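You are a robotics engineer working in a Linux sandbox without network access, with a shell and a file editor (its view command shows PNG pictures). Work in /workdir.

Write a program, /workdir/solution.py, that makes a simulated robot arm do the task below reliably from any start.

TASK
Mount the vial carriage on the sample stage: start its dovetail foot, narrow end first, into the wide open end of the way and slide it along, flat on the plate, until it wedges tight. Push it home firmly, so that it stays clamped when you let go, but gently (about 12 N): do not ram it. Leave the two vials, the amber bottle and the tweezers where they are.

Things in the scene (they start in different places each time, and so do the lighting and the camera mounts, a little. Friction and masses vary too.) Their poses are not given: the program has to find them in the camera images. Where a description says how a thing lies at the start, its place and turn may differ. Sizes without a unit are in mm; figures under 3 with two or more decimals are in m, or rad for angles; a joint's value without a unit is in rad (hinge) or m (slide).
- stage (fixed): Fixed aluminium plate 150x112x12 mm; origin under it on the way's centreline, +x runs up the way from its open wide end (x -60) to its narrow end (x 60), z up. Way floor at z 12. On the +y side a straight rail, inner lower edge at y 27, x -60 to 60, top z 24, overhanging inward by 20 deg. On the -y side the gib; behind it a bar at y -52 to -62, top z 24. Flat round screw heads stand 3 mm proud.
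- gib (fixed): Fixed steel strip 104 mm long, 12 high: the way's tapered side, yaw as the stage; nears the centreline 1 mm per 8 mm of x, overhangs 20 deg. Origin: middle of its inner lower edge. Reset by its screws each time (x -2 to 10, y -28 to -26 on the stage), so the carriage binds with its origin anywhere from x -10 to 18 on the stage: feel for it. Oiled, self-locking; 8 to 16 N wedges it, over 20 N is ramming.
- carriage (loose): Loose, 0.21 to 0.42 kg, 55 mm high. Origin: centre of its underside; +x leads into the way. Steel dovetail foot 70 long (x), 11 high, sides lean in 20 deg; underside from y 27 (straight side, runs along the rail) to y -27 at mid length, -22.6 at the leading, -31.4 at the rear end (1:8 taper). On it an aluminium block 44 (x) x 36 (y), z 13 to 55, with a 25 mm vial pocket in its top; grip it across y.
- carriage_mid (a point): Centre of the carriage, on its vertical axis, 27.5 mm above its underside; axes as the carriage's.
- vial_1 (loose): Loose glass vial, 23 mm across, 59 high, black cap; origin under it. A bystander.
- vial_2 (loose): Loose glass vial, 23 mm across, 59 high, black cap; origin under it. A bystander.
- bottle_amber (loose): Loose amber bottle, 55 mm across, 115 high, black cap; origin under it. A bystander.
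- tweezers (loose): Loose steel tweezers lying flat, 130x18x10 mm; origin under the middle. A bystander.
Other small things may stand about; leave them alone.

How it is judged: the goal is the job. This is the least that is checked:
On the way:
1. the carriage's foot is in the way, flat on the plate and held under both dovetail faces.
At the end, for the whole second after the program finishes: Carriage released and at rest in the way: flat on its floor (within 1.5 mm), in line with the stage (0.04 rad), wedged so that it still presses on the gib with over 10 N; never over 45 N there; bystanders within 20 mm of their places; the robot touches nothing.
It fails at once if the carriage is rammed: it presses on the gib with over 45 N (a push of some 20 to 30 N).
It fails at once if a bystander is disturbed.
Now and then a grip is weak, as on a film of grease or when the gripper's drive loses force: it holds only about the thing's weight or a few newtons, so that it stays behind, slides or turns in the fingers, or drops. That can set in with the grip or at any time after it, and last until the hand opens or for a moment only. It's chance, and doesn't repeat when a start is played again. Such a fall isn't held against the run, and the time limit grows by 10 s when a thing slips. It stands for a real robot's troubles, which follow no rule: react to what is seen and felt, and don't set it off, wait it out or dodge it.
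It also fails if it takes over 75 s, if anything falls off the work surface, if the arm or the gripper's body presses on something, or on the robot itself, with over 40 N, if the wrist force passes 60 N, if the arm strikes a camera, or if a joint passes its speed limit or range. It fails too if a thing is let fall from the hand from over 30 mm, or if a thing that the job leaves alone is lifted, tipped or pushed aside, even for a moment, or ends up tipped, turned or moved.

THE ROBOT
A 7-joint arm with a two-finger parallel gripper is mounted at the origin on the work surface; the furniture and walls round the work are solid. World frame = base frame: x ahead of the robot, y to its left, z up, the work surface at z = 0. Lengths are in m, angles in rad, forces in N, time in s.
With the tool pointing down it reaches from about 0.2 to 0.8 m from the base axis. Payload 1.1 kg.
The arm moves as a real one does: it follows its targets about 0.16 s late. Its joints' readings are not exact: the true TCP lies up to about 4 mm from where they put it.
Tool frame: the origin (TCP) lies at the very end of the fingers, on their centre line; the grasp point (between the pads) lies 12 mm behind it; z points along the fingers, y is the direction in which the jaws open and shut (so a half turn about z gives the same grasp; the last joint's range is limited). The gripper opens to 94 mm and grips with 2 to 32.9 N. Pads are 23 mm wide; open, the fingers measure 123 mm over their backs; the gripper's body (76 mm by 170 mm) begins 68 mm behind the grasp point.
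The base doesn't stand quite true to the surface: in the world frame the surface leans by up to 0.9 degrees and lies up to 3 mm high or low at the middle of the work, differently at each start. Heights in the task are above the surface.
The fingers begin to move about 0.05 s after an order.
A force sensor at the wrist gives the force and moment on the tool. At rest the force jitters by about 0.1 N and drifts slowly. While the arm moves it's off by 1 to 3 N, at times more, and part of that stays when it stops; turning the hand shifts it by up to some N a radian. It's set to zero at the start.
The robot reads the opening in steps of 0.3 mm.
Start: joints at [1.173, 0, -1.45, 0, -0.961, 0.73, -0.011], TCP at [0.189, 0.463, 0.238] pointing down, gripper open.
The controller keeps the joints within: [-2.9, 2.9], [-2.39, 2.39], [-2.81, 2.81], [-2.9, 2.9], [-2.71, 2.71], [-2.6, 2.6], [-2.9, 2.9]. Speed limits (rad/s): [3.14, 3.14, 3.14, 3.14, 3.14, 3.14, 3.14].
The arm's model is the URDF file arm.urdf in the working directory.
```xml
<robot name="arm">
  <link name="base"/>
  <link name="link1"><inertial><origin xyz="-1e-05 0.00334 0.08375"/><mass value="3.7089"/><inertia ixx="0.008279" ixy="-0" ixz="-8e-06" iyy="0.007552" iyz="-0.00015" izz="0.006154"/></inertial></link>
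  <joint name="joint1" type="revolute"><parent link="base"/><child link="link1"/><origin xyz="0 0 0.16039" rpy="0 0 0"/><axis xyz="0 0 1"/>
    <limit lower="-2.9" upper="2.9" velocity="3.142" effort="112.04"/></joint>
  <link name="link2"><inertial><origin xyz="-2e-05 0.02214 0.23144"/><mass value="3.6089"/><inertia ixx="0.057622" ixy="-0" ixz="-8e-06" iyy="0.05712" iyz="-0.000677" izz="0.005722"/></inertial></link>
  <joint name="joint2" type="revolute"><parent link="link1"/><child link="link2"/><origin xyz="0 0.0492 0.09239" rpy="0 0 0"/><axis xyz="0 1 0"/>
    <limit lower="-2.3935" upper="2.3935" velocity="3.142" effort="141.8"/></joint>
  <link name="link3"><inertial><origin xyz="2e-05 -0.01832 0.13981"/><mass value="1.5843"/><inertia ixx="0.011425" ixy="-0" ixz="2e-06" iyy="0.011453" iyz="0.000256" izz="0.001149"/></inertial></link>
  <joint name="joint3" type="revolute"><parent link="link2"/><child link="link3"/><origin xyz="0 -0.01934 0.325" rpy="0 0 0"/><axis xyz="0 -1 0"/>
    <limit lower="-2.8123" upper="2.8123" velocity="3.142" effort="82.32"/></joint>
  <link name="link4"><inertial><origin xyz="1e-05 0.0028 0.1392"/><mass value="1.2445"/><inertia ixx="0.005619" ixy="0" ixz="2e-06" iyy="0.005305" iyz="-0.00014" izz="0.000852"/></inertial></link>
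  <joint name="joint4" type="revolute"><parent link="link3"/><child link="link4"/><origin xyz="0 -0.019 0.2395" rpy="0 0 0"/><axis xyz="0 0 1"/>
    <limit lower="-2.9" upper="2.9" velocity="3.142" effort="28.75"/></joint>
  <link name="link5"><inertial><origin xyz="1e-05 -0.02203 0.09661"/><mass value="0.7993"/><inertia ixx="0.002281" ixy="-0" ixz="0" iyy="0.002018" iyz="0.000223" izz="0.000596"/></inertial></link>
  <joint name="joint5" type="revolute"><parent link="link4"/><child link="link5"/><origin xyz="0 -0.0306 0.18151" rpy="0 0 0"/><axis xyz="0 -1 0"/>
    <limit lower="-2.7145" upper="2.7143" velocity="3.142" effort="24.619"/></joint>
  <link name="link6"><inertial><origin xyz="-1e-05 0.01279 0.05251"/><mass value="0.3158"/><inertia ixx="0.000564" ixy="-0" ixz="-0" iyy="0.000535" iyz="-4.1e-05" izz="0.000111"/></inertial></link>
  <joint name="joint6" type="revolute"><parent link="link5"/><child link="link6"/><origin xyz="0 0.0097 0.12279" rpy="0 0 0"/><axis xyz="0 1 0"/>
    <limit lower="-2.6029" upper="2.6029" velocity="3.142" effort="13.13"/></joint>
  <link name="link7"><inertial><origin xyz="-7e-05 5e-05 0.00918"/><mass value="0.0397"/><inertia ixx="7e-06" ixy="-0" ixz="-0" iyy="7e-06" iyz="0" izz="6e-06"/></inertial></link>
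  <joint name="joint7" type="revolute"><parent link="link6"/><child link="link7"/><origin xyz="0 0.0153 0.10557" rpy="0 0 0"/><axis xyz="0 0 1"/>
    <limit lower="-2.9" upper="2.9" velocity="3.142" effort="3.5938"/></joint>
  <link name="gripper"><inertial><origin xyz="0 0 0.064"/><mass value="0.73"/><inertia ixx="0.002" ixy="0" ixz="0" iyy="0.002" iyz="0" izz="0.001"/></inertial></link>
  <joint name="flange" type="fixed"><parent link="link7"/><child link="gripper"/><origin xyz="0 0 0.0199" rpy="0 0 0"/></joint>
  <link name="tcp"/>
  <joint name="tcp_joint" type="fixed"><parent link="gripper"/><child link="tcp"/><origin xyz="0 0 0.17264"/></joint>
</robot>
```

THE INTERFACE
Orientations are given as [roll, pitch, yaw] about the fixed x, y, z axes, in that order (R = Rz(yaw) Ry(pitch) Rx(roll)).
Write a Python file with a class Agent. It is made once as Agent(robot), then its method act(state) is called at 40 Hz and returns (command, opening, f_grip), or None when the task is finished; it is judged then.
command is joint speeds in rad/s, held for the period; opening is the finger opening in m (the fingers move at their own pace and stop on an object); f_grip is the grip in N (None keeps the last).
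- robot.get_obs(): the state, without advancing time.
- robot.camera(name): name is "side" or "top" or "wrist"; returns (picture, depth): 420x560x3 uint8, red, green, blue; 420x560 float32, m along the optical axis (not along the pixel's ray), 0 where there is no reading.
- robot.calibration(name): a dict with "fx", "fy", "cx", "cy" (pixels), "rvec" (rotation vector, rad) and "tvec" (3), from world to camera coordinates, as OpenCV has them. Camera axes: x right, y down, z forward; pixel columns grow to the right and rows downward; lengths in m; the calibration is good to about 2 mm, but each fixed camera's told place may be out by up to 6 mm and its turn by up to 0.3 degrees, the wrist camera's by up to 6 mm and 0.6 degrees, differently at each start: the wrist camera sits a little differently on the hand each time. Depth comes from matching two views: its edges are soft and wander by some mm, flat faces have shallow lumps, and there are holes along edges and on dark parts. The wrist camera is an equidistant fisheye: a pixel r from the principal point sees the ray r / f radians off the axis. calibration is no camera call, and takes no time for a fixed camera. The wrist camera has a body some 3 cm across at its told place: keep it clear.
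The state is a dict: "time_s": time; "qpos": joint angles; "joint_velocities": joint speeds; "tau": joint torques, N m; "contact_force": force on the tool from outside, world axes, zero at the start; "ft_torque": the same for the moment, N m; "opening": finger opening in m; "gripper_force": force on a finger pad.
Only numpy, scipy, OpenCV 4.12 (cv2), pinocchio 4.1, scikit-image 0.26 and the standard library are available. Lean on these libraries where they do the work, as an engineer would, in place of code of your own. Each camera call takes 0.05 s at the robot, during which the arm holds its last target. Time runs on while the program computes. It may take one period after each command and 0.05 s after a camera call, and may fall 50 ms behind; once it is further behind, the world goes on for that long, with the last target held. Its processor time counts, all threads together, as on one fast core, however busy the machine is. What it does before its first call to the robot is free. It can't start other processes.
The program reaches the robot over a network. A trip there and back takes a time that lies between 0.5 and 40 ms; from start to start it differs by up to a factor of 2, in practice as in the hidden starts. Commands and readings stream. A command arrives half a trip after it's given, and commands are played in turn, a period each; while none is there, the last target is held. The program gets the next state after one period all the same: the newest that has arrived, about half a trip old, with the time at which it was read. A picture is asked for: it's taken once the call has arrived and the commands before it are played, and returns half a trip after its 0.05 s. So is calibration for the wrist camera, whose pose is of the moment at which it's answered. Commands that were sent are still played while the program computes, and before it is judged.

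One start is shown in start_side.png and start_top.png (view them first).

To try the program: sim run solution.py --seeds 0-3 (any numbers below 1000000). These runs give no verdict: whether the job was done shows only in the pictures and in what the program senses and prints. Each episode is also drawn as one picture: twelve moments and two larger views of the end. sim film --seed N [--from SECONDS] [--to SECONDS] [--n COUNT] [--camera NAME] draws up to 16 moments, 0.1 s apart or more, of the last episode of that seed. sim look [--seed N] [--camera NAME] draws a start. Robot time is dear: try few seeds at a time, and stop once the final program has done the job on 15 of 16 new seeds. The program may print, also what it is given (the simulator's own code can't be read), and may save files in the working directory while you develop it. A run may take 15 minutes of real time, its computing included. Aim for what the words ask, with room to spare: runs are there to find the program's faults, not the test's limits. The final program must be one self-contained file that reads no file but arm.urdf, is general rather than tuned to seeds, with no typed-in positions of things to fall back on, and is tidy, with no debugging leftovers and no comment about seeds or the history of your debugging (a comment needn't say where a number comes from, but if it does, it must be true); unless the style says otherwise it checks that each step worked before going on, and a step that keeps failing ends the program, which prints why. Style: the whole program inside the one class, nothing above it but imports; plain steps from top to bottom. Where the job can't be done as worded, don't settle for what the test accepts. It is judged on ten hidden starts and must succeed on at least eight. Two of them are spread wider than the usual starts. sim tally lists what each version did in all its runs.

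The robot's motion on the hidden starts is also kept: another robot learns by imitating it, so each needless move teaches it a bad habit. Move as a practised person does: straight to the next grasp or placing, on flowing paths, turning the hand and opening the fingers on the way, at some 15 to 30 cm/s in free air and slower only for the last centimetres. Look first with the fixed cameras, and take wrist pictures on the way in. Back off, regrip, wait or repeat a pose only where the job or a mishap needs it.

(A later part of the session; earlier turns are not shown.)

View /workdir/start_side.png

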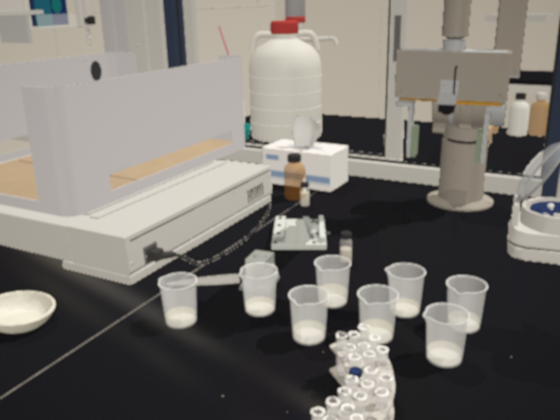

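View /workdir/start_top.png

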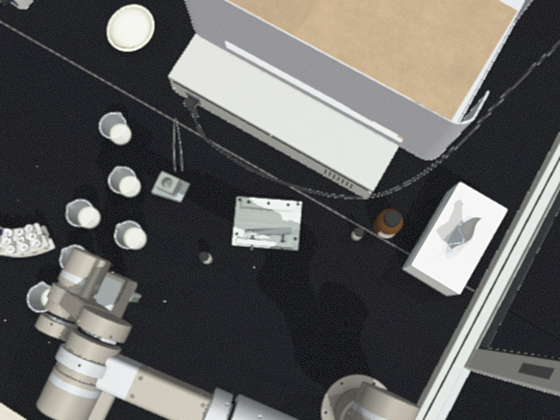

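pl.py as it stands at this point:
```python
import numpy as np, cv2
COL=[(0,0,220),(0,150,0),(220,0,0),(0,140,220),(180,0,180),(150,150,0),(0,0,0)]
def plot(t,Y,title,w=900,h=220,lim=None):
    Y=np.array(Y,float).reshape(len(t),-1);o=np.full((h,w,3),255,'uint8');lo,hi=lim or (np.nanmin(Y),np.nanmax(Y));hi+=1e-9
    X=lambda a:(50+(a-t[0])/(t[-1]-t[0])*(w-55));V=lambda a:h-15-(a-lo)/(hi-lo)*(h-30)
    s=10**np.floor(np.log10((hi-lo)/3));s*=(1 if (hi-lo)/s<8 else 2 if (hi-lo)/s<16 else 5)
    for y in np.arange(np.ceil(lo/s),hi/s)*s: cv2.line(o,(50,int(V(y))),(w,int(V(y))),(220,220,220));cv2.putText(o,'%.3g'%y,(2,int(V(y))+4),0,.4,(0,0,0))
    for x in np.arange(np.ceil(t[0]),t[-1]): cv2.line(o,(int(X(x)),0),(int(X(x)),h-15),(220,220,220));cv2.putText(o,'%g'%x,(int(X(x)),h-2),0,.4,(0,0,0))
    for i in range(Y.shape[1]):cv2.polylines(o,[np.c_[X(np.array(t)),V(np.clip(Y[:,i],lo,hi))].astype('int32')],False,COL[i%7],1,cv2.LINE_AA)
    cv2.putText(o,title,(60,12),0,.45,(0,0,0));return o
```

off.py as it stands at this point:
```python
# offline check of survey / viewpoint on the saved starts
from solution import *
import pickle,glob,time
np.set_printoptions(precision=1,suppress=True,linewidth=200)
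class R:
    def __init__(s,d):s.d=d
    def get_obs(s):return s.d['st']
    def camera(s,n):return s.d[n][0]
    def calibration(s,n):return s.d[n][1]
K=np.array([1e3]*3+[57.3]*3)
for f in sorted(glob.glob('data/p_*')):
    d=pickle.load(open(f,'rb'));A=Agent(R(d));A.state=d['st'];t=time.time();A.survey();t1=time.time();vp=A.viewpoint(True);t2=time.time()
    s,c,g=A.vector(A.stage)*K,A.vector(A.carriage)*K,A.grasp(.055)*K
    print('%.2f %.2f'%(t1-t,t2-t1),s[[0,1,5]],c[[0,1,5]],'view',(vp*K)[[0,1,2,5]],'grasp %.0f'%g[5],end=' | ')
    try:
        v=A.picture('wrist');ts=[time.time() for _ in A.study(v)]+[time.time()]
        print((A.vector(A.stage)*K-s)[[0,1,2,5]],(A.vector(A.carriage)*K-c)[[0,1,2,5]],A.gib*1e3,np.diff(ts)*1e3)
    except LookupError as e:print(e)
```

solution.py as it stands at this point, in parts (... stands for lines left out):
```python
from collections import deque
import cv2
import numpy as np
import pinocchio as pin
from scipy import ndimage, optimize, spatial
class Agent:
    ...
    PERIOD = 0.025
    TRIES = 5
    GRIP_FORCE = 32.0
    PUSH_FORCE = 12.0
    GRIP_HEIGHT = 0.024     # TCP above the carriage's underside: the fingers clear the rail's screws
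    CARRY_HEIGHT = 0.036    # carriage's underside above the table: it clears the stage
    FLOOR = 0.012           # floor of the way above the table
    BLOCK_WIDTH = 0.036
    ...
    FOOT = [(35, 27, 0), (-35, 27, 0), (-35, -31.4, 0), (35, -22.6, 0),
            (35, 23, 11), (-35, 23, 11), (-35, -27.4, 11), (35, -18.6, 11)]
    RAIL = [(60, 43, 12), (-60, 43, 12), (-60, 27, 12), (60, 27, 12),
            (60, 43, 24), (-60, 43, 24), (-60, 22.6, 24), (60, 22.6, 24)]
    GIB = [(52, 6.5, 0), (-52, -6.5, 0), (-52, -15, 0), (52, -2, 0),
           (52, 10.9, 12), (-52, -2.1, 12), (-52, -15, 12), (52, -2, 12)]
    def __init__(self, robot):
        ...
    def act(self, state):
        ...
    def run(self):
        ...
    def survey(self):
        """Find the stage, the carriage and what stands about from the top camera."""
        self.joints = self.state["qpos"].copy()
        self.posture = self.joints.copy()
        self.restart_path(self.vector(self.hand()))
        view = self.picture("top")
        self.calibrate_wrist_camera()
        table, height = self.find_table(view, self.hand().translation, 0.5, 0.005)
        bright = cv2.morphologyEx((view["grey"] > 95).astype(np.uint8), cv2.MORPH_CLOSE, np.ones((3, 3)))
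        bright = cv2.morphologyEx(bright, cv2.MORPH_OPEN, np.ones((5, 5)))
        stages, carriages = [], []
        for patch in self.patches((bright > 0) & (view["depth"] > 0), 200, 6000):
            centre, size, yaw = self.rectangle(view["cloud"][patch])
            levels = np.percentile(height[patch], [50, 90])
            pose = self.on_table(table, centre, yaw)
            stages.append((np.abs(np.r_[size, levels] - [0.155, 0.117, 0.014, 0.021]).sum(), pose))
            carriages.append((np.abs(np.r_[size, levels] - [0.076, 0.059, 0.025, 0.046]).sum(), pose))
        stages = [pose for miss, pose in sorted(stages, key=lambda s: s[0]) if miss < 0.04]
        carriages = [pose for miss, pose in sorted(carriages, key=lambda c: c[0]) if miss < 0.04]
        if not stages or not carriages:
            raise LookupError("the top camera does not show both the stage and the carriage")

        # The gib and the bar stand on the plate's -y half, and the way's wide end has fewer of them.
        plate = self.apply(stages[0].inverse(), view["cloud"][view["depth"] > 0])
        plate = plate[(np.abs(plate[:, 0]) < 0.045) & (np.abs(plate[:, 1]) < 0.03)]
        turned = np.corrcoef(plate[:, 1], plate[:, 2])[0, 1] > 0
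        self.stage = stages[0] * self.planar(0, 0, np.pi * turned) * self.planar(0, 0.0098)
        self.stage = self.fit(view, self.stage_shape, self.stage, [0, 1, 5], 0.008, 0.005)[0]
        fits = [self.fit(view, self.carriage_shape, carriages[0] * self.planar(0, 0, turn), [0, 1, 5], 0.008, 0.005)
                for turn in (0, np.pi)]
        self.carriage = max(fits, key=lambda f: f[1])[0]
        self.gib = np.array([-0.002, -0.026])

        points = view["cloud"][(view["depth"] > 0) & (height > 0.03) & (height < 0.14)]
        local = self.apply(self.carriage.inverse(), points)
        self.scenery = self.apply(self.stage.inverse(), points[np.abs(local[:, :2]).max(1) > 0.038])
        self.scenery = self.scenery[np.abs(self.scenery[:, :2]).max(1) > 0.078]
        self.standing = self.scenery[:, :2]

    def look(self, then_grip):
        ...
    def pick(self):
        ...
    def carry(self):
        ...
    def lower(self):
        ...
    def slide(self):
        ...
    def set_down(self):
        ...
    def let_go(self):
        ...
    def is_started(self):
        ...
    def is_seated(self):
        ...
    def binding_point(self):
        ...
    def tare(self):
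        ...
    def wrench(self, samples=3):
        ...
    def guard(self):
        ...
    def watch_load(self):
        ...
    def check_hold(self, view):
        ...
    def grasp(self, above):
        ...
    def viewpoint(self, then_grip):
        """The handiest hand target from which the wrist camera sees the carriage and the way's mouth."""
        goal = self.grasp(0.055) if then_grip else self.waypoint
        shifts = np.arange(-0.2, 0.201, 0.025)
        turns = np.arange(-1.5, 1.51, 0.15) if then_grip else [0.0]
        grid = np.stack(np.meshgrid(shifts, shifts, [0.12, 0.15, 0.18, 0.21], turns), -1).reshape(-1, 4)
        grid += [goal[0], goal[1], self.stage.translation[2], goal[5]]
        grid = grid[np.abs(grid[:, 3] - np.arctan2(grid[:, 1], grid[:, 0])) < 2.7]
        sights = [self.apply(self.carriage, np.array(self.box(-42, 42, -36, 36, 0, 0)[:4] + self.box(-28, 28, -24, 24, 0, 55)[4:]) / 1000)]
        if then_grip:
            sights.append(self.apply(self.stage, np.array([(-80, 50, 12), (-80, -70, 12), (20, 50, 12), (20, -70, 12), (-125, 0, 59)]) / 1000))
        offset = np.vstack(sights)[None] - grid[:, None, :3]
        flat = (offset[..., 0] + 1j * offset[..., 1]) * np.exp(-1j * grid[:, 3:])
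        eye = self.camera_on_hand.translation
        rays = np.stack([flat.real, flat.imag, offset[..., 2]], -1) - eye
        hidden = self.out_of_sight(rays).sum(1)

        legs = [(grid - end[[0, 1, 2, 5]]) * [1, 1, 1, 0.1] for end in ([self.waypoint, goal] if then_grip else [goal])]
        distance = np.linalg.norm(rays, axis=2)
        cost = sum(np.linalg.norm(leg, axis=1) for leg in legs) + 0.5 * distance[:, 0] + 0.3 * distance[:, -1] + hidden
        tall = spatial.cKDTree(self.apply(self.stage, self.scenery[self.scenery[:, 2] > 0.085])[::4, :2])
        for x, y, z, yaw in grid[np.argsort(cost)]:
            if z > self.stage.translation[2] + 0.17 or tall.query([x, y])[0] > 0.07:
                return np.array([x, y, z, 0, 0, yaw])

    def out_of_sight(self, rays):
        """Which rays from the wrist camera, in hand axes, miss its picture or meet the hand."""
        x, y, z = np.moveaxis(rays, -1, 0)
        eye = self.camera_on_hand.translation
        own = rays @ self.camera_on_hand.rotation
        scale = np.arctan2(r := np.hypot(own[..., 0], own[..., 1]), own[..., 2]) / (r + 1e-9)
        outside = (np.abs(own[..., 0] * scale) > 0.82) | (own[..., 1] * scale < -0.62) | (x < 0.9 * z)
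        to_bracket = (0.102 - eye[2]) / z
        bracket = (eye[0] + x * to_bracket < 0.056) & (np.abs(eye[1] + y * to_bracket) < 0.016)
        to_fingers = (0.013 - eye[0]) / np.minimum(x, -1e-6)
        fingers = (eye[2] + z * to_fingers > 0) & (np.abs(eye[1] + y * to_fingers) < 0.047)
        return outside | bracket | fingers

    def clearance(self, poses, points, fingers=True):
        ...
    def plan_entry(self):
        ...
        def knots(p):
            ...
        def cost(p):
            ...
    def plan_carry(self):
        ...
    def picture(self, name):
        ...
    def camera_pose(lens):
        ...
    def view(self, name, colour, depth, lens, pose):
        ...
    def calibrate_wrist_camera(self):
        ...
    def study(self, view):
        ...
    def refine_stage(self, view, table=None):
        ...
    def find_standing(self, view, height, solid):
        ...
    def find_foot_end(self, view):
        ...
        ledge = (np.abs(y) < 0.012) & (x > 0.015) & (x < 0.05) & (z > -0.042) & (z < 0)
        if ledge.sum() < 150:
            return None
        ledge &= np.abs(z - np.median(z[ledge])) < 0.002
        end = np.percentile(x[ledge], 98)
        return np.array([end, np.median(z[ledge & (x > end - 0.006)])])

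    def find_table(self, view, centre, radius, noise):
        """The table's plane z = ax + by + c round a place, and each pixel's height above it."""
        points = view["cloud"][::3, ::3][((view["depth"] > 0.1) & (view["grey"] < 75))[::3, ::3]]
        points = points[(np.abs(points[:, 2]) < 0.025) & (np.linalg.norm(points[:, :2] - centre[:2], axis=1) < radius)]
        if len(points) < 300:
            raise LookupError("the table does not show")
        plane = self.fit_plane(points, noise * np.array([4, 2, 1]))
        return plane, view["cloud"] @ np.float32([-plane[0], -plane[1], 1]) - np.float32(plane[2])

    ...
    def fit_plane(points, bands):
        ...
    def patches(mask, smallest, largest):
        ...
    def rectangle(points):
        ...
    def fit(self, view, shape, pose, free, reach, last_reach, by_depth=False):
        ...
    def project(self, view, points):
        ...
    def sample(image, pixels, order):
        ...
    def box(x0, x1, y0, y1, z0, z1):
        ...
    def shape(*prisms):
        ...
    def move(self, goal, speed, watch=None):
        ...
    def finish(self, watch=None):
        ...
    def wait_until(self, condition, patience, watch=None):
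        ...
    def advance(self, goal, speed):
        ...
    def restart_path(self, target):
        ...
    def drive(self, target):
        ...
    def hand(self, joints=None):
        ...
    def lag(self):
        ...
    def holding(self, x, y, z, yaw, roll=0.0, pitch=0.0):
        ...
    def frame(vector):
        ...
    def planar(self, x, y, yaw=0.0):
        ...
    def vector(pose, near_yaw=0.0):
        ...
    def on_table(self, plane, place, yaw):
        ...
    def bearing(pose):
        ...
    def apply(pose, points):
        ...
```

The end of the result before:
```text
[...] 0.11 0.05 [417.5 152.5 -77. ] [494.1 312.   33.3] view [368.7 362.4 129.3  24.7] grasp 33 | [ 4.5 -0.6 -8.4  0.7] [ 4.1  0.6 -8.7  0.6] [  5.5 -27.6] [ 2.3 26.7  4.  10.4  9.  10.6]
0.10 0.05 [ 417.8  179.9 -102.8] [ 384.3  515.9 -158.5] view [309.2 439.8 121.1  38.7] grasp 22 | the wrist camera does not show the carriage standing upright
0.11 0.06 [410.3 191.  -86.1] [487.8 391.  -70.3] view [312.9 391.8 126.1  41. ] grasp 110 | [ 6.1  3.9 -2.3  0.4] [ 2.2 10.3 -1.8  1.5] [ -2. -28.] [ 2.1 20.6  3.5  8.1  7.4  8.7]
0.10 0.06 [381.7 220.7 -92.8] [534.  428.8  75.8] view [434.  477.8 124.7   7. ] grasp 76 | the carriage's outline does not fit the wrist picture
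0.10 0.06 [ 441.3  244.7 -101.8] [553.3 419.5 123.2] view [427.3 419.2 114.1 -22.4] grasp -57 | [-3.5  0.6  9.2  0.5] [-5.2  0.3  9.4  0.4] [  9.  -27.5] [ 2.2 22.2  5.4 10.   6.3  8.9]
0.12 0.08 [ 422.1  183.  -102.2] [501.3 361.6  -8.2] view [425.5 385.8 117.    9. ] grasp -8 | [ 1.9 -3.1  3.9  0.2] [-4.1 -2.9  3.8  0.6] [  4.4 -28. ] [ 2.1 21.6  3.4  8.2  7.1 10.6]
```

```bash
cd /workdir; python - <<'E'
s=open('solution.py').read()
s=s.replace("""        fits = [self.fit(view, self.carriage_shape, carriages[0] * self.planar(0, 0, turn), [0, 1, 5], 0.008, 0.005)
                for turn in (0, np.pi)]
""","""        fits = [self.fit(view, self.carriage_shape, pose * self.planar(0, 0, turn), [0, 1, 5], 0.008, 0.005)
                for pose in carriages[:3] for turn in (0, np.pi)]
        print([round(f[1]) for f in fits])
""").replace("carriages.append((np.abs","print((np.r_[centre,size,levels]*1e3).round(),np.median(view['grey'][patch])) if 0.06<size[0]<.1 and .03<levels[1]<.06 else 0\n            carriages.append((np.abs")
open('s2.py','w').write(s)
E
sed 's/from solution/from s2/' off.py > off2.py; OMP_NUM_THREADS=1 python off2.py | cut -c1-100
```

```text
[972. 797.  71.  23.  27.  56.] 134.0
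[639. 555.  71.  63.  32.  51.] 154.0
[531. 335.  79.  56.  24.  43.] 208.0
[512. 529.  80.  62.  30.  46.] 157.0
[433. 619.  75.  56.  31.  50.] 164.5
[388. 513.  81.  63.  28.  45.] 190.0
[110, 82, 35, 43, 32, 32]
0.18 0.07 [ 409.8  200.7 -104. ] [532.5 333.4  40.9] view [357.6 357.5 124.4  32.3] grasp 41 | [-3.6
[633. 567.  90.  63.  31.  48.] 155.0
[501. 537.  75.  58.  26.  49.] 174.0
[430. 621.  70.  69.  31.  52.] 170.0
[408. 368.  76.  57.  25.  45.] 200.0
[381. 516.  74.  66.  30.  46.] 182.0
[327. 641.  72.  60.  47.  57.] 118.0
[237. 698.  94.  61.  34.  52.] 133.0
[83, 111, 24, 26, 36, 37]
0.14 0.05 [407.1 194.  -74.5] [ 407.6  367.  -175.7] view [333.8 391.7 122.3  12.9] grasp 4 | [ 4.  
[640. 556.  82.  69.  31.  47.] 154.0
[506. 528.  87.  63.  26.  47.] 157.0
[440. 360.  73.  56.  25.  44.] 215.0
[431. 619.  80.  69.  30.  49.] 158.5
[382. 505.  73.  64.  28.  44.] 175.0
[100, 80, 42, 41, 38, 37]
0.15 0.06 [398.1 199.5 -86. ] [439.4 362.2  -0.9] view [363.1 387.2 117.8   7.7] grasp -1 | [-0.  11
[635. 544.  65.  49.  27.  44.] 199.0
[592. 409.  80.  55.  25.  46.] 175.0
[515. 521.  69.  52.  22.  42.] 204.5
[85, 109, 32, 31, 14, 10]
0.15 0.05 [ 431.6  228.9 -101.6] [ 592.7  405.8 -127.8] view [492.3 454.9 122.6   0.6] grasp 52 | th
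[627. 545.  64.  48.  27.  45.] 181.0
[393. 412.  75.  61.  19.  47.] 214.0
[91, 106, 18, 18, 45, 47]
0.15 0.05 [ 428.7  232.9 -102.1] [393.2 411.7 -59.9] view [294.2 411.8 115.2  60. ] grasp 120 | [10.
[630. 556.  70.  49.  29.  49.] 178.0
[446. 346.  77.  59.  27.  45.] 228.0
[75, 103, 29, 28, 36, 34]
0.15 0.07 [408.5 215.8 -95.5] [446.9 344.7 -14.5] view [372.  368.6 119.3  -5.9] grasp -15 | [5.  1.
[633. 546.  79.  46.  30.  49.] 175.0
[506. 520.  70.  51.  27.  46.] 175.0
[392. 320.  76.  58.  26.  45.] 222.0
[379. 495.  65.  58.  25.  38.] 193.0
[98, 79, 32, 26, 39, 25]
0.15 0.08 [412.5 142.1 -92.4] [391.6 323.1   6.8] view [342.1 348.2 129.3  15.4] grasp 7 | [ 3.7 -0.
[638. 544.  76.  50.  27.  45.] 174.5
[513. 521.  81.  55.  26.  45.] 176.0
[443. 369.  80.  57.  25.  45.] 231.0
[433. 610.  68.  55.  24.  43.] 183.0
[386. 504.  75.  51.  26.  39.] 194.0
[80, 98, 22, 22, 19, 18]
0.15 0.06 [407.4 185.8 -79.4] [444.2 368.6 -65.7] view [294.6 393.5 114.2  45.5] grasp 114 | [-0.9  
[425. 414.  74.  54.  21.  45.] 216.0
[377. 497.  65.  46.  27.  37.] 214.0
[372. 730.  86.  68.  47.  56.] 191.0
[90, 97, 30, 27, 37, 36]
0.16 0.09 [419.1 236.9 -97. ] [ 426.7  412.9 -110.3] view [325.9 411.7 128.8  44. ] grasp 70 | [ 2.8
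[401. 373.  75.  58.  33.  48.] 200.0
[61, 75, 43, 41, 24, 28]
0.15 0.07 [385.9 243.8 -94.5] [401.5 375.8 -14.4] view [352.2 401.3 123.3   2.8] grasp -14 | [-3.2 -
[635. 552.  68.  65.  34.  55.] 157.0
[509. 531.  72.  66.  32.  50.] 167.0
[427. 326.  74.  58.  27.  49.] 204.0
[431. 619.  69.  68.  32.  53.] 169.0
[381. 511.  69.  61.  30.  48.] 180.0
[330. 637.  73.  64.  47.  59.] 122.0
[101, 73, 26, 28, 44, 39]
0.16 0.05 [418.9 179.7 -99.8] [427.9 328.  168.6] view [353.7 352.1 121.3   5.8] grasp -11 | [-0.3  
[632. 563.  75.  48.  30.  49.] 183.0
[464. 349.  79.  62.  19.  44.] 238.0
[421. 623.  77.  46.  28.  44.] 187.0
[82, 98, 20, 26, 38, 35]
0.16 0.05 [339.8 299.4 -98.8] [464.2 349.5 -22. ] view [288.2 449.8 110.1  21. ] grasp -22 | [-1.1 -
[630. 561.  92.  63.  30.  49.] 146.0
[501. 529.  85.  53.  28.  47.] 174.0
[472. 380.  75.  65.  26.  47.] 187.0
[428. 621.  80.  51.  25.  46.] 180.0
[379. 508.  77.  59.  28.  44.] 192.0
[236. 696.  83.  49.  32.  48.] 115.0
[43, 44, 87, 92, 34, 33]
0.15 0.05 [ 383.2  199.8 -103.4] [470.5 379.5 -70.2] view [295.2 405.  113.2  49.6] grasp 110 | [8. 
[642. 565.  84.  66.  34.  51.] 151.5
[512. 534.  72.  65.  28.  49.] 147.0
[439. 624.  77.  55.  29.  49.] 155.0
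[384. 514.  68.  66.  27.  42.] 173.0
[383. 349.  79.  56.  27.  44.] 225.0
[245. 700.  80.  60.  43.  57.] 109.0
[72, 87, 34, 34, 32, 31]
0.15 0.05 [427.4 182.1 -96.2] [384.4 348.9 -86.1] view [309.9 373.6 117.3  51. ] grasp 94 | [-3.8  4
[622. 554.  69.  67.  33.  52.] 166.0
[502. 538.  85.  58.  29.  48.] 170.0
[493. 313.  75.  56.  21.  46.] 204.0
[427. 621.  71.  65.  29.  46.] 168.0
[373. 515.  66.  66.  29.  45.] 191.0
[97, 75, 29, 29, 39, 40]
0.16 0.05 [417.5 152.5 -77. ] [494.1 312.   33.3] view [368.7 362.4 129.3  24.7] grasp 33 | [ 4.5 -0
[471. 316.  74.  66.  17.  44.] 222.0
[423. 619.  65.  52.  26.  48.] 173.0
[385. 512.  73.  52.  25.  39.] 182.0
[46, 48, 79, 101, 35, 33]
0.16 0.05 [ 417.8  179.9 -102.8] [470.8 316.7 -62.3] view [320.8 365.6 121.1  48.9] grasp 118 | [ 6.
[965. 794.  69.  27.  30.  60.] 113.0
[616. 548.  63.  51.  27.  43.] 185.0
[490. 392.  75.  65.  26.  43.] 205.0
[369. 497.  64.  51.  29.  40.] 204.0
[236. 672.  61.  58.  19.  41.] 196.0
[89, 103, 16, 17, 29, 24]
0.15 0.05 [410.3 191.  -86.1] [487.8 391.  -70.3] view [312.9 391.8 126.1  41. ] grasp 110 | [ 6.1  
[625. 555.  76.  54.  31.  48.] 183.0
[535. 429.  77.  56.  28.  49.] 191.0
[503. 528.  67.  66.  26.  47.] 175.0
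[424. 609.  62.  59.  26.  43.] 188.5
[377. 509.  69.  61.  30.  45.] 189.0
[237. 697.  68.  65.  35.  51.] 108.0
[108, 85, 19, 25, 35, 36]
0.15 0.06 [381.7 220.7 -92.8] [534.  428.8  75.8] view [434.  477.8 124.7   7. ] grasp 76 | the carr
[640. 560.  72.  68.  35.  51.] 150.0
[551. 419.  74.  61.  30.  47.] 200.0
[508. 539.  88.  62.  33.  51.] 162.5
[385. 513.  70.  62.  29.  46.] 184.0
[248. 701.  65.  56.  44.  56.] 105.5
[99, 79, 25, 26, 27, 27]
0.16 0.05 [ 441.3  244.7 -101.8] [553.3 419.5 123.2] view [427.3 419.2 114.1 -22.4] grasp -57 | [-3.
[642. 568.  98.  60.  31.  50.] 153.0
[509. 539.  84.  60.  28.  48.] 152.5
[500. 360.  74.  58.  27.  45.] 211.0
[432. 624.  66.  63.  30.  51.] 158.0
[385. 516.  75.  65.  31.  48.] 177.0
[78, 102, 31, 34, 38, 40]
0.16 0.07 [ 422.1  183.  -102.2] [501.3 361.6  -8.2] view [425.5 385.8 117.    9. ] grasp -8 | [ 1.9
```

```bash
cd /workdir; python - <<'E'
s=open('solution.py').read()
a=s.index('        bright = cv2.morphologyEx((view["grey"] > 95)');b=s.index('        self.gib = np.array([-0.002')
s=s[:a]+'''        bright = (view["grey"] > 95).astype(np.uint8)

        broad = cv2.morphologyEx(bright, cv2.MORPH_CLOSE, np.ones((5, 5)))
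        broad = cv2.morphologyEx(broad, cv2.MORPH_OPEN, cv2.getStructuringElement(cv2.MORPH_ELLIPSE, (35, 35)))
        plates = self.candidates(view, broad, table, height, [0.155, 0.117, 0.014, 0.021])
        if not plates:
            raise LookupError("the top camera does not show the stage")
        # The way's floor lies on the +y side of the plate's middle and the gib stands on the -y side.
        local = self.apply(plates[0].inverse(), view["cloud"])
        middle = local[(np.abs(local[..., 0]) < 0.045) & (np.abs(local[..., 1]) < 0.024)]
        turned = np.corrcoef(middle[:, 1], middle[:, 2])[0, 1] > 0
        guess = plates[0] * self.planar(0, 0, np.pi * turned) * self.planar(0, 0.0098)
        self.stage = self.fit(view, self.stage_shape, guess, [0, 1, 5], 0.012, 0.005)[0]

        bright[(np.abs(local[..., 0]) < 0.08) & (np.abs(local[..., 1]) < 0.061) & (height < 0.035)] = 0
        bright = cv2.morphologyEx(cv2.morphologyEx(bright, cv2.MORPH_CLOSE, np.ones((3, 3))), cv2.MORPH_OPEN, np.ones((5, 5)))
        fits = []
        for guess in self.candidates(view, bright, table, height, [0.076, 0.059, 0.025, 0.046])[:10]:
            fits += [self.fit(view, self.carriage_shape, guess * self.planar(0, 0, turn), [0, 1, 5], 0.008, 0.005)
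                     for turn in (0, np.pi)]
            if max(support for _, support in fits) > 70:
                break
        if not fits:
            raise LookupError("the top camera does not show the carriage")
        self.carriage = max(fits, key=lambda f: f[1])[0]
'''+s[b:]
s=s.replace('''    def find_table(self''','''    def candidates(self, view, mask, table, height, wanted):
        """Poses of the patches that are like wanted = (length, width, median height, top height), best first."""
        found = []
        for patch in self.patches((mask > 0) & (view["depth"] > 0), 200, 6000):
            centre, size, yaw = self.rectangle(view["cloud"][patch])
            miss = np.abs(np.r_[size, np.percentile(height[patch], [50, 90])] - wanted).sum()
            found.append((miss, self.on_table(table, centre, yaw)))
        return [pose for miss, pose in sorted(found, key=lambda f: f[0]) if miss < 0.06]

    def find_table(self''')
s=s.replace("[1, 1, 1, 0.1] for end","[1, 1, 1, 0.15] for end")
open('solution.py','w').write(s)
E
OMP_NUM_THREADS=1 python off.py | cut -c1-100
cat > devtail.py <<'E'


import pickle, os, time
Base=Agent
class Agent(Base):
    def __init__(s,r):
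        s.log=[];s.views=[];s.phase='';s.id=os.getpid();super().__init__(r)
    def act(s,st):
        t=time.process_time();out=super().act(st)
        if out is None:
            pickle.dump((s.log,s.views),open('data/r_%d.pkl'%s.id,'wb'));print('id',s.id);return None
        d=dict(st=st,q=s.joints.copy(),target=s.target,phase=s.phase,cpu=time.process_time()-t,hand=s.hand().homogeneous,stage=s.stage.homogeneous)
        if hasattr(s,'zero'):d['w']=s.wrench(1)
        if hasattr(s,'held'):d['c']=s.vector(s.stage.inverse()*s.hand()*s.held);d['ct']=s.vector(s.stage.inverse()*s.frame(s.target)*s.held)
        s.log.append(d);return out
    def picture(s,n):
        v=super().picture(n);s.views.append(dict(name=n,lens=v['lens'],pose=v['pose'].homogeneous,depth=v['depth'],grey=v['grey'].astype('uint8'),phase=s.phase,t=s.state['time_s'],coh=getattr(s,'camera_on_hand',v['pose']).homogeneous,stage=getattr(s,'stage',v['pose']).homogeneous,carriage=getattr(s,'carriage',v['pose']).homogeneous));return v
    def find_foot_end(s,v):
        e=super().find_foot_end(v);print('   %.2f foot end'%s.state['time_s'],None if e is None else (e*1e3).round(1));return e
K=np.array([1e3]*3+[57.3]*3)
np.set_printoptions(precision=1,suppress=True,linewidth=200)
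def wrap(n):
    def f(s,*a,**k):
        s.phase=n;t=s.state['time_s'];old=s.stage
        try: yield from getattr(Base,n)(s,*a,**k)
        finally:
            x=''
            if n=='look':x='carriage on stage %s gib %s bind %.1f'%(s.vector(s.stage.inverse()*s.carriage)*K,s.gib*1e3,s.binding_point()*1e3)
            if n=='pick' and hasattr(s,'held'):x='held %s off %s entry %s'%(s.vector(s.held)*K,(s.vector(s.hand().inverse()*s.carriage)*K)[[1,5]],(s.entry*[1e3,1e3,57.3]).round(1).tolist())
            if n=='carry':x='route h %.0f stage moved %s gib %s'%(s.route[0,2]*1e3,s.vector(old.inverse()*s.stage)*K,s.gib*1e3)
            if n in('lower','slide'):x='at %s w %s'%(s.vector(s.stage.inverse()*s.hand()*s.held)*K,s.wrench()*[1,1,1,100,100,100])
            print('%5.2f-%5.2f %s %s'%(t,s.state['time_s'],n,x))
    setattr(Agent,n,f)
for n in 'look pick carry lower slide set_down let_go'.split():wrap(n)
E
cat > go.sh <<'E'
cat solution.py devtail.py > dev.py; sim run dev.py --seeds $1
E
cat > show.py <<'E'
import pickle,sys,numpy as np,cv2
from pl import *
cols=[]
for f in sys.argv[1:]:
    log,views=pickle.load(open('data/r_%s.pkl'%f,'rb'));L=[d for d in log if d['phase'] in('lower','slide','let_go','set_down') and 'c' in d]
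    t=np.array([d['st']['time_s'] for d in L]);c=np.array([d['c'] for d in L]);ct=np.array([d['ct'] for d in L]);w=np.array([d['w'] for d in L])
    T=np.array([d['st']['time_s'] for d in log]);p=np.array([d['hand'][:3,3] for d in log]);k=dict(w=1900//max(2,len(sys.argv)-1),h=190)
    cols.append(np.vstack([plot(T,np.c_[np.linalg.norm(np.gradient(p,T,axis=0),axis=1)*1e3,p[:,2]*1e3,[d['cpu']*1e3 for d in log],[abs(d['st']['joint_velocities'][6])*100 for d in log]],f+' speed, z, cpu, j7',**k),
      plot(T,[np.r_[d['st']['contact_force'],d['st']['gripper_force']/10] for d in log],'raw F',**k),
      plot(t,np.c_[c[:,0],ct[:,0]]*1e3,'x',**k),plot(t,np.c_[c[:,1],ct[:,1],c[:,2]-.012,ct[:,2]-.012]*1e3,'y,yt,z,zt',lim=(-7,5),**k),plot(t,c[:,3:]*57.3,'rpy',lim=(-1.5,1.5),**k),plot(t,w[:,:3],'F',**k),plot(t,w[:,3:],'M',**k)]))
cv2.imwrite('a.png',np.hstack(cols))
E
sh go.sh 1-2
```

```text
0.14 0.07 [ 409.7  200.3 -104. ] [532.5 333.4  40.9] view [357.6 357.5 124.4  32.3] grasp 41 | [-3.5
0.12 0.05 [407.1 194.1 -74.5] [ 407.6  367.  -175.7] view [333.8 366.7 122.3  21.5] grasp 4 | [ 4.  
0.12 0.06 [398.  199.7 -86. ] [439.4 362.2  -0.9] view [363.1 387.2 117.8   7.7] grasp -1 | [-0.  11
0.12 0.05 [ 431.5  228.7 -101.6] [ 592.7  405.8 -127.8] view [392.3 479.9 152.6  35. ] grasp 52 | th
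0.13 0.05 [ 428.7  233.1 -102.1] [393.2 411.7 -59.9] view [269.2 411.8 115.2  68.6] grasp 120 | [10.
0.11 0.06 [408.5 215.7 -95.5] [446.9 344.7 -14.5] view [372.  393.6 119.3   2.7] grasp -15 | [5.  1.
0.12 0.06 [412.5 142.1 -92.4] [391.6 323.1   6.8] view [342.1 348.2 129.3  15.4] grasp 7 | [ 3.7 -0.
0.11 0.07 [407.1 186.8 -79.3] [444.2 368.6 -65.7] view [269.6 368.5 144.2  62.7] grasp 114 | [-0.6  
0.12 0.07 [419.  236.8 -97. ] [ 426.7  412.9 -110.3] view [300.9 411.7 128.8  52.6] grasp 70 | [ 2.8
0.12 0.07 [385.8 243.6 -94.5] [401.5 375.8 -14.4] view [352.2 401.3 123.3   2.8] grasp -14 | [-3.2 -
0.11 0.04 [418.9 179.7 -99.8] [427.9 328.  168.6] view [353.7 352.1 121.3   5.8] grasp -11 | [-0.3  
0.11 0.05 [339.3 297.5 -98.7] [464.2 349.5 -22. ] view [288.2 449.8 110.1  21. ] grasp -22 | [-0.6 -
0.12 0.04 [ 383.1  199.3 -103.4] [470.5 379.5 -70.2] view [495.2 330.  113.2 118.4] grasp 110 | [8.2
0.11 0.04 [427.4 181.6 -96.2] [384.4 348.9 -86.1] view [284.9 373.6 117.3  59.6] grasp 94 | [-3.5  4
0.11 0.04 [417.5 152.5 -77. ] [494.1 312.   33.3] view [343.7 362.4 129.3  33.3] grasp 33 | [ 4.5 -0
0.13 0.04 [ 417.8  179.9 -102.8] [470.8 316.7 -62.3] view [295.8 365.6 121.1  57.5] grasp 118 | [ 6.
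0.11 0.05 [410.3 191.2 -86.1] [487.8 391.  -70.3] view [287.9 366.8 126.1  58.2] grasp 110 | [ 6.2  
0.12 0.05 [381.7 220.7 -92.8] [534.  428.8  75.8] view [334.  477.8 184.7  32.8] grasp 76 | the carr
0.11 0.04 [ 441.2  244.4 -101.8] [553.3 419.5 123.2] view [427.3 419.2 114.1 -22.4] grasp -57 | [-3.
0.12 0.06 [ 422.1  182.7 -102.2] [501.3 361.6  -8.2] view [425.5 385.8 117.    9. ] grasp -8 | [ 2. 
seed 1: ran (14.4 s, 0.16 s of it while the program computed)
  peaks (forces smoothed over 0.04 s; joint_speed as a share of its limit): {'wrist_N': 14.85, 'joint_speed': 0.54}
  printed:
     0.00- 1.64 look carriage on stage [-166.1   46.7   -0.4    0.     0.  -101.2] gib [  3.9 -27.5] bind 7.7
       3.34 foot end [ 34.1 -14.4]
     1.64- 3.34 pick held [  -1.3    0.   -25.1    0.    -0.1 -180. ] off [  -0.5 -180. ] entry [[-98.0, -4.7, 0.0], [-80.0, -4.7, 0.0], [-37.3, -2.8, -0.0]]
       5.55 foot end [ 33.7 -14.2]
     3.34- 5.55 carry route h 36 stage moved [0. 0. 0. 0. 0. 0.] gib [  3.9 -27.5]
     5.55- 6.95 lower at [-98.1  -5.2  12.   -0.   -0.    0. ] w [-0.2 -0.2  3.1 -8.  -8.8 -0.9]
     6.95-11.95 slide at [ 4.5 -1.5 12.5  0.   0.1  0.2] w [-11.6  -3.4   1.5 -63.6 163.5 -15.5]
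    11.95-12.43 let_go 
    12.43-13.10 look carriage on stage [ 3.2 -0.6 11.7  0.   0.  -0.8] gib [  2.2 -28. ] bind 10.2
    The carriage is wedged in the way.
    id 1543
seed 2: ran (15.31 s, 0.24 s of it while the program computed)
  peaks (forces smoothed over 0.04 s; joint_speed as a share of its limit): {'wrist_N': 15.18, 'joint_speed': 0.19}
  printed:
     0.00- 1.68 look carriage on stage [-205.   121.7    0.     0.     0.   -26. ] gib [  6.8 -27.7] bind 12.0
       4.03 foot end [ 32.8 -15. ]
     1.68- 4.03 pick held [  -0.8    0.   -25.2    0.    -0.1 -180. ] off [   0.6 -180. ] entry [[-98.0, -4.7, 0.0], [-80.0, -4.7, 0.0], [-33.0, -2.8, -0.0]]
       6.05 foot end [ 32.5 -14.7]
     4.03- 6.05 carry route h 36 stage moved [ 0.  0.  0.  0. -0.  0.] gib [  6.8 -27.7]
     6.05- 7.38 lower at [-98.2  -5.2  12.7  -0.    0.    0. ] w [  0.   -0.9   2.8  -3.1 -10.8  -1.6]
     7.38-12.83 slide at [ 0.6 -1.8 13.3  0.2  0.6 -0. ] w [-11.3  -1.9   0.9 -53.3 132.8  -0.7]
    12.83-13.33 let_go 
    13.33-14.01 look carriage on stage [ 1.9 -0.4 11.8  0.  -0.   0.3] gib [  6.1 -27.8] bind 12.1
    The carriage is wedged in the way.
    id 1544
seed 1 drawn, picture: /workdir/pics/film_26_1.png
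seed 2 drawn, picture: /workdir/pics/film_26_2.png
2 run
```

```bash
cd /workdir; python show.py 1543 1544
```

View /workdir/a.png

View /workdir/pics/film_26_1.png

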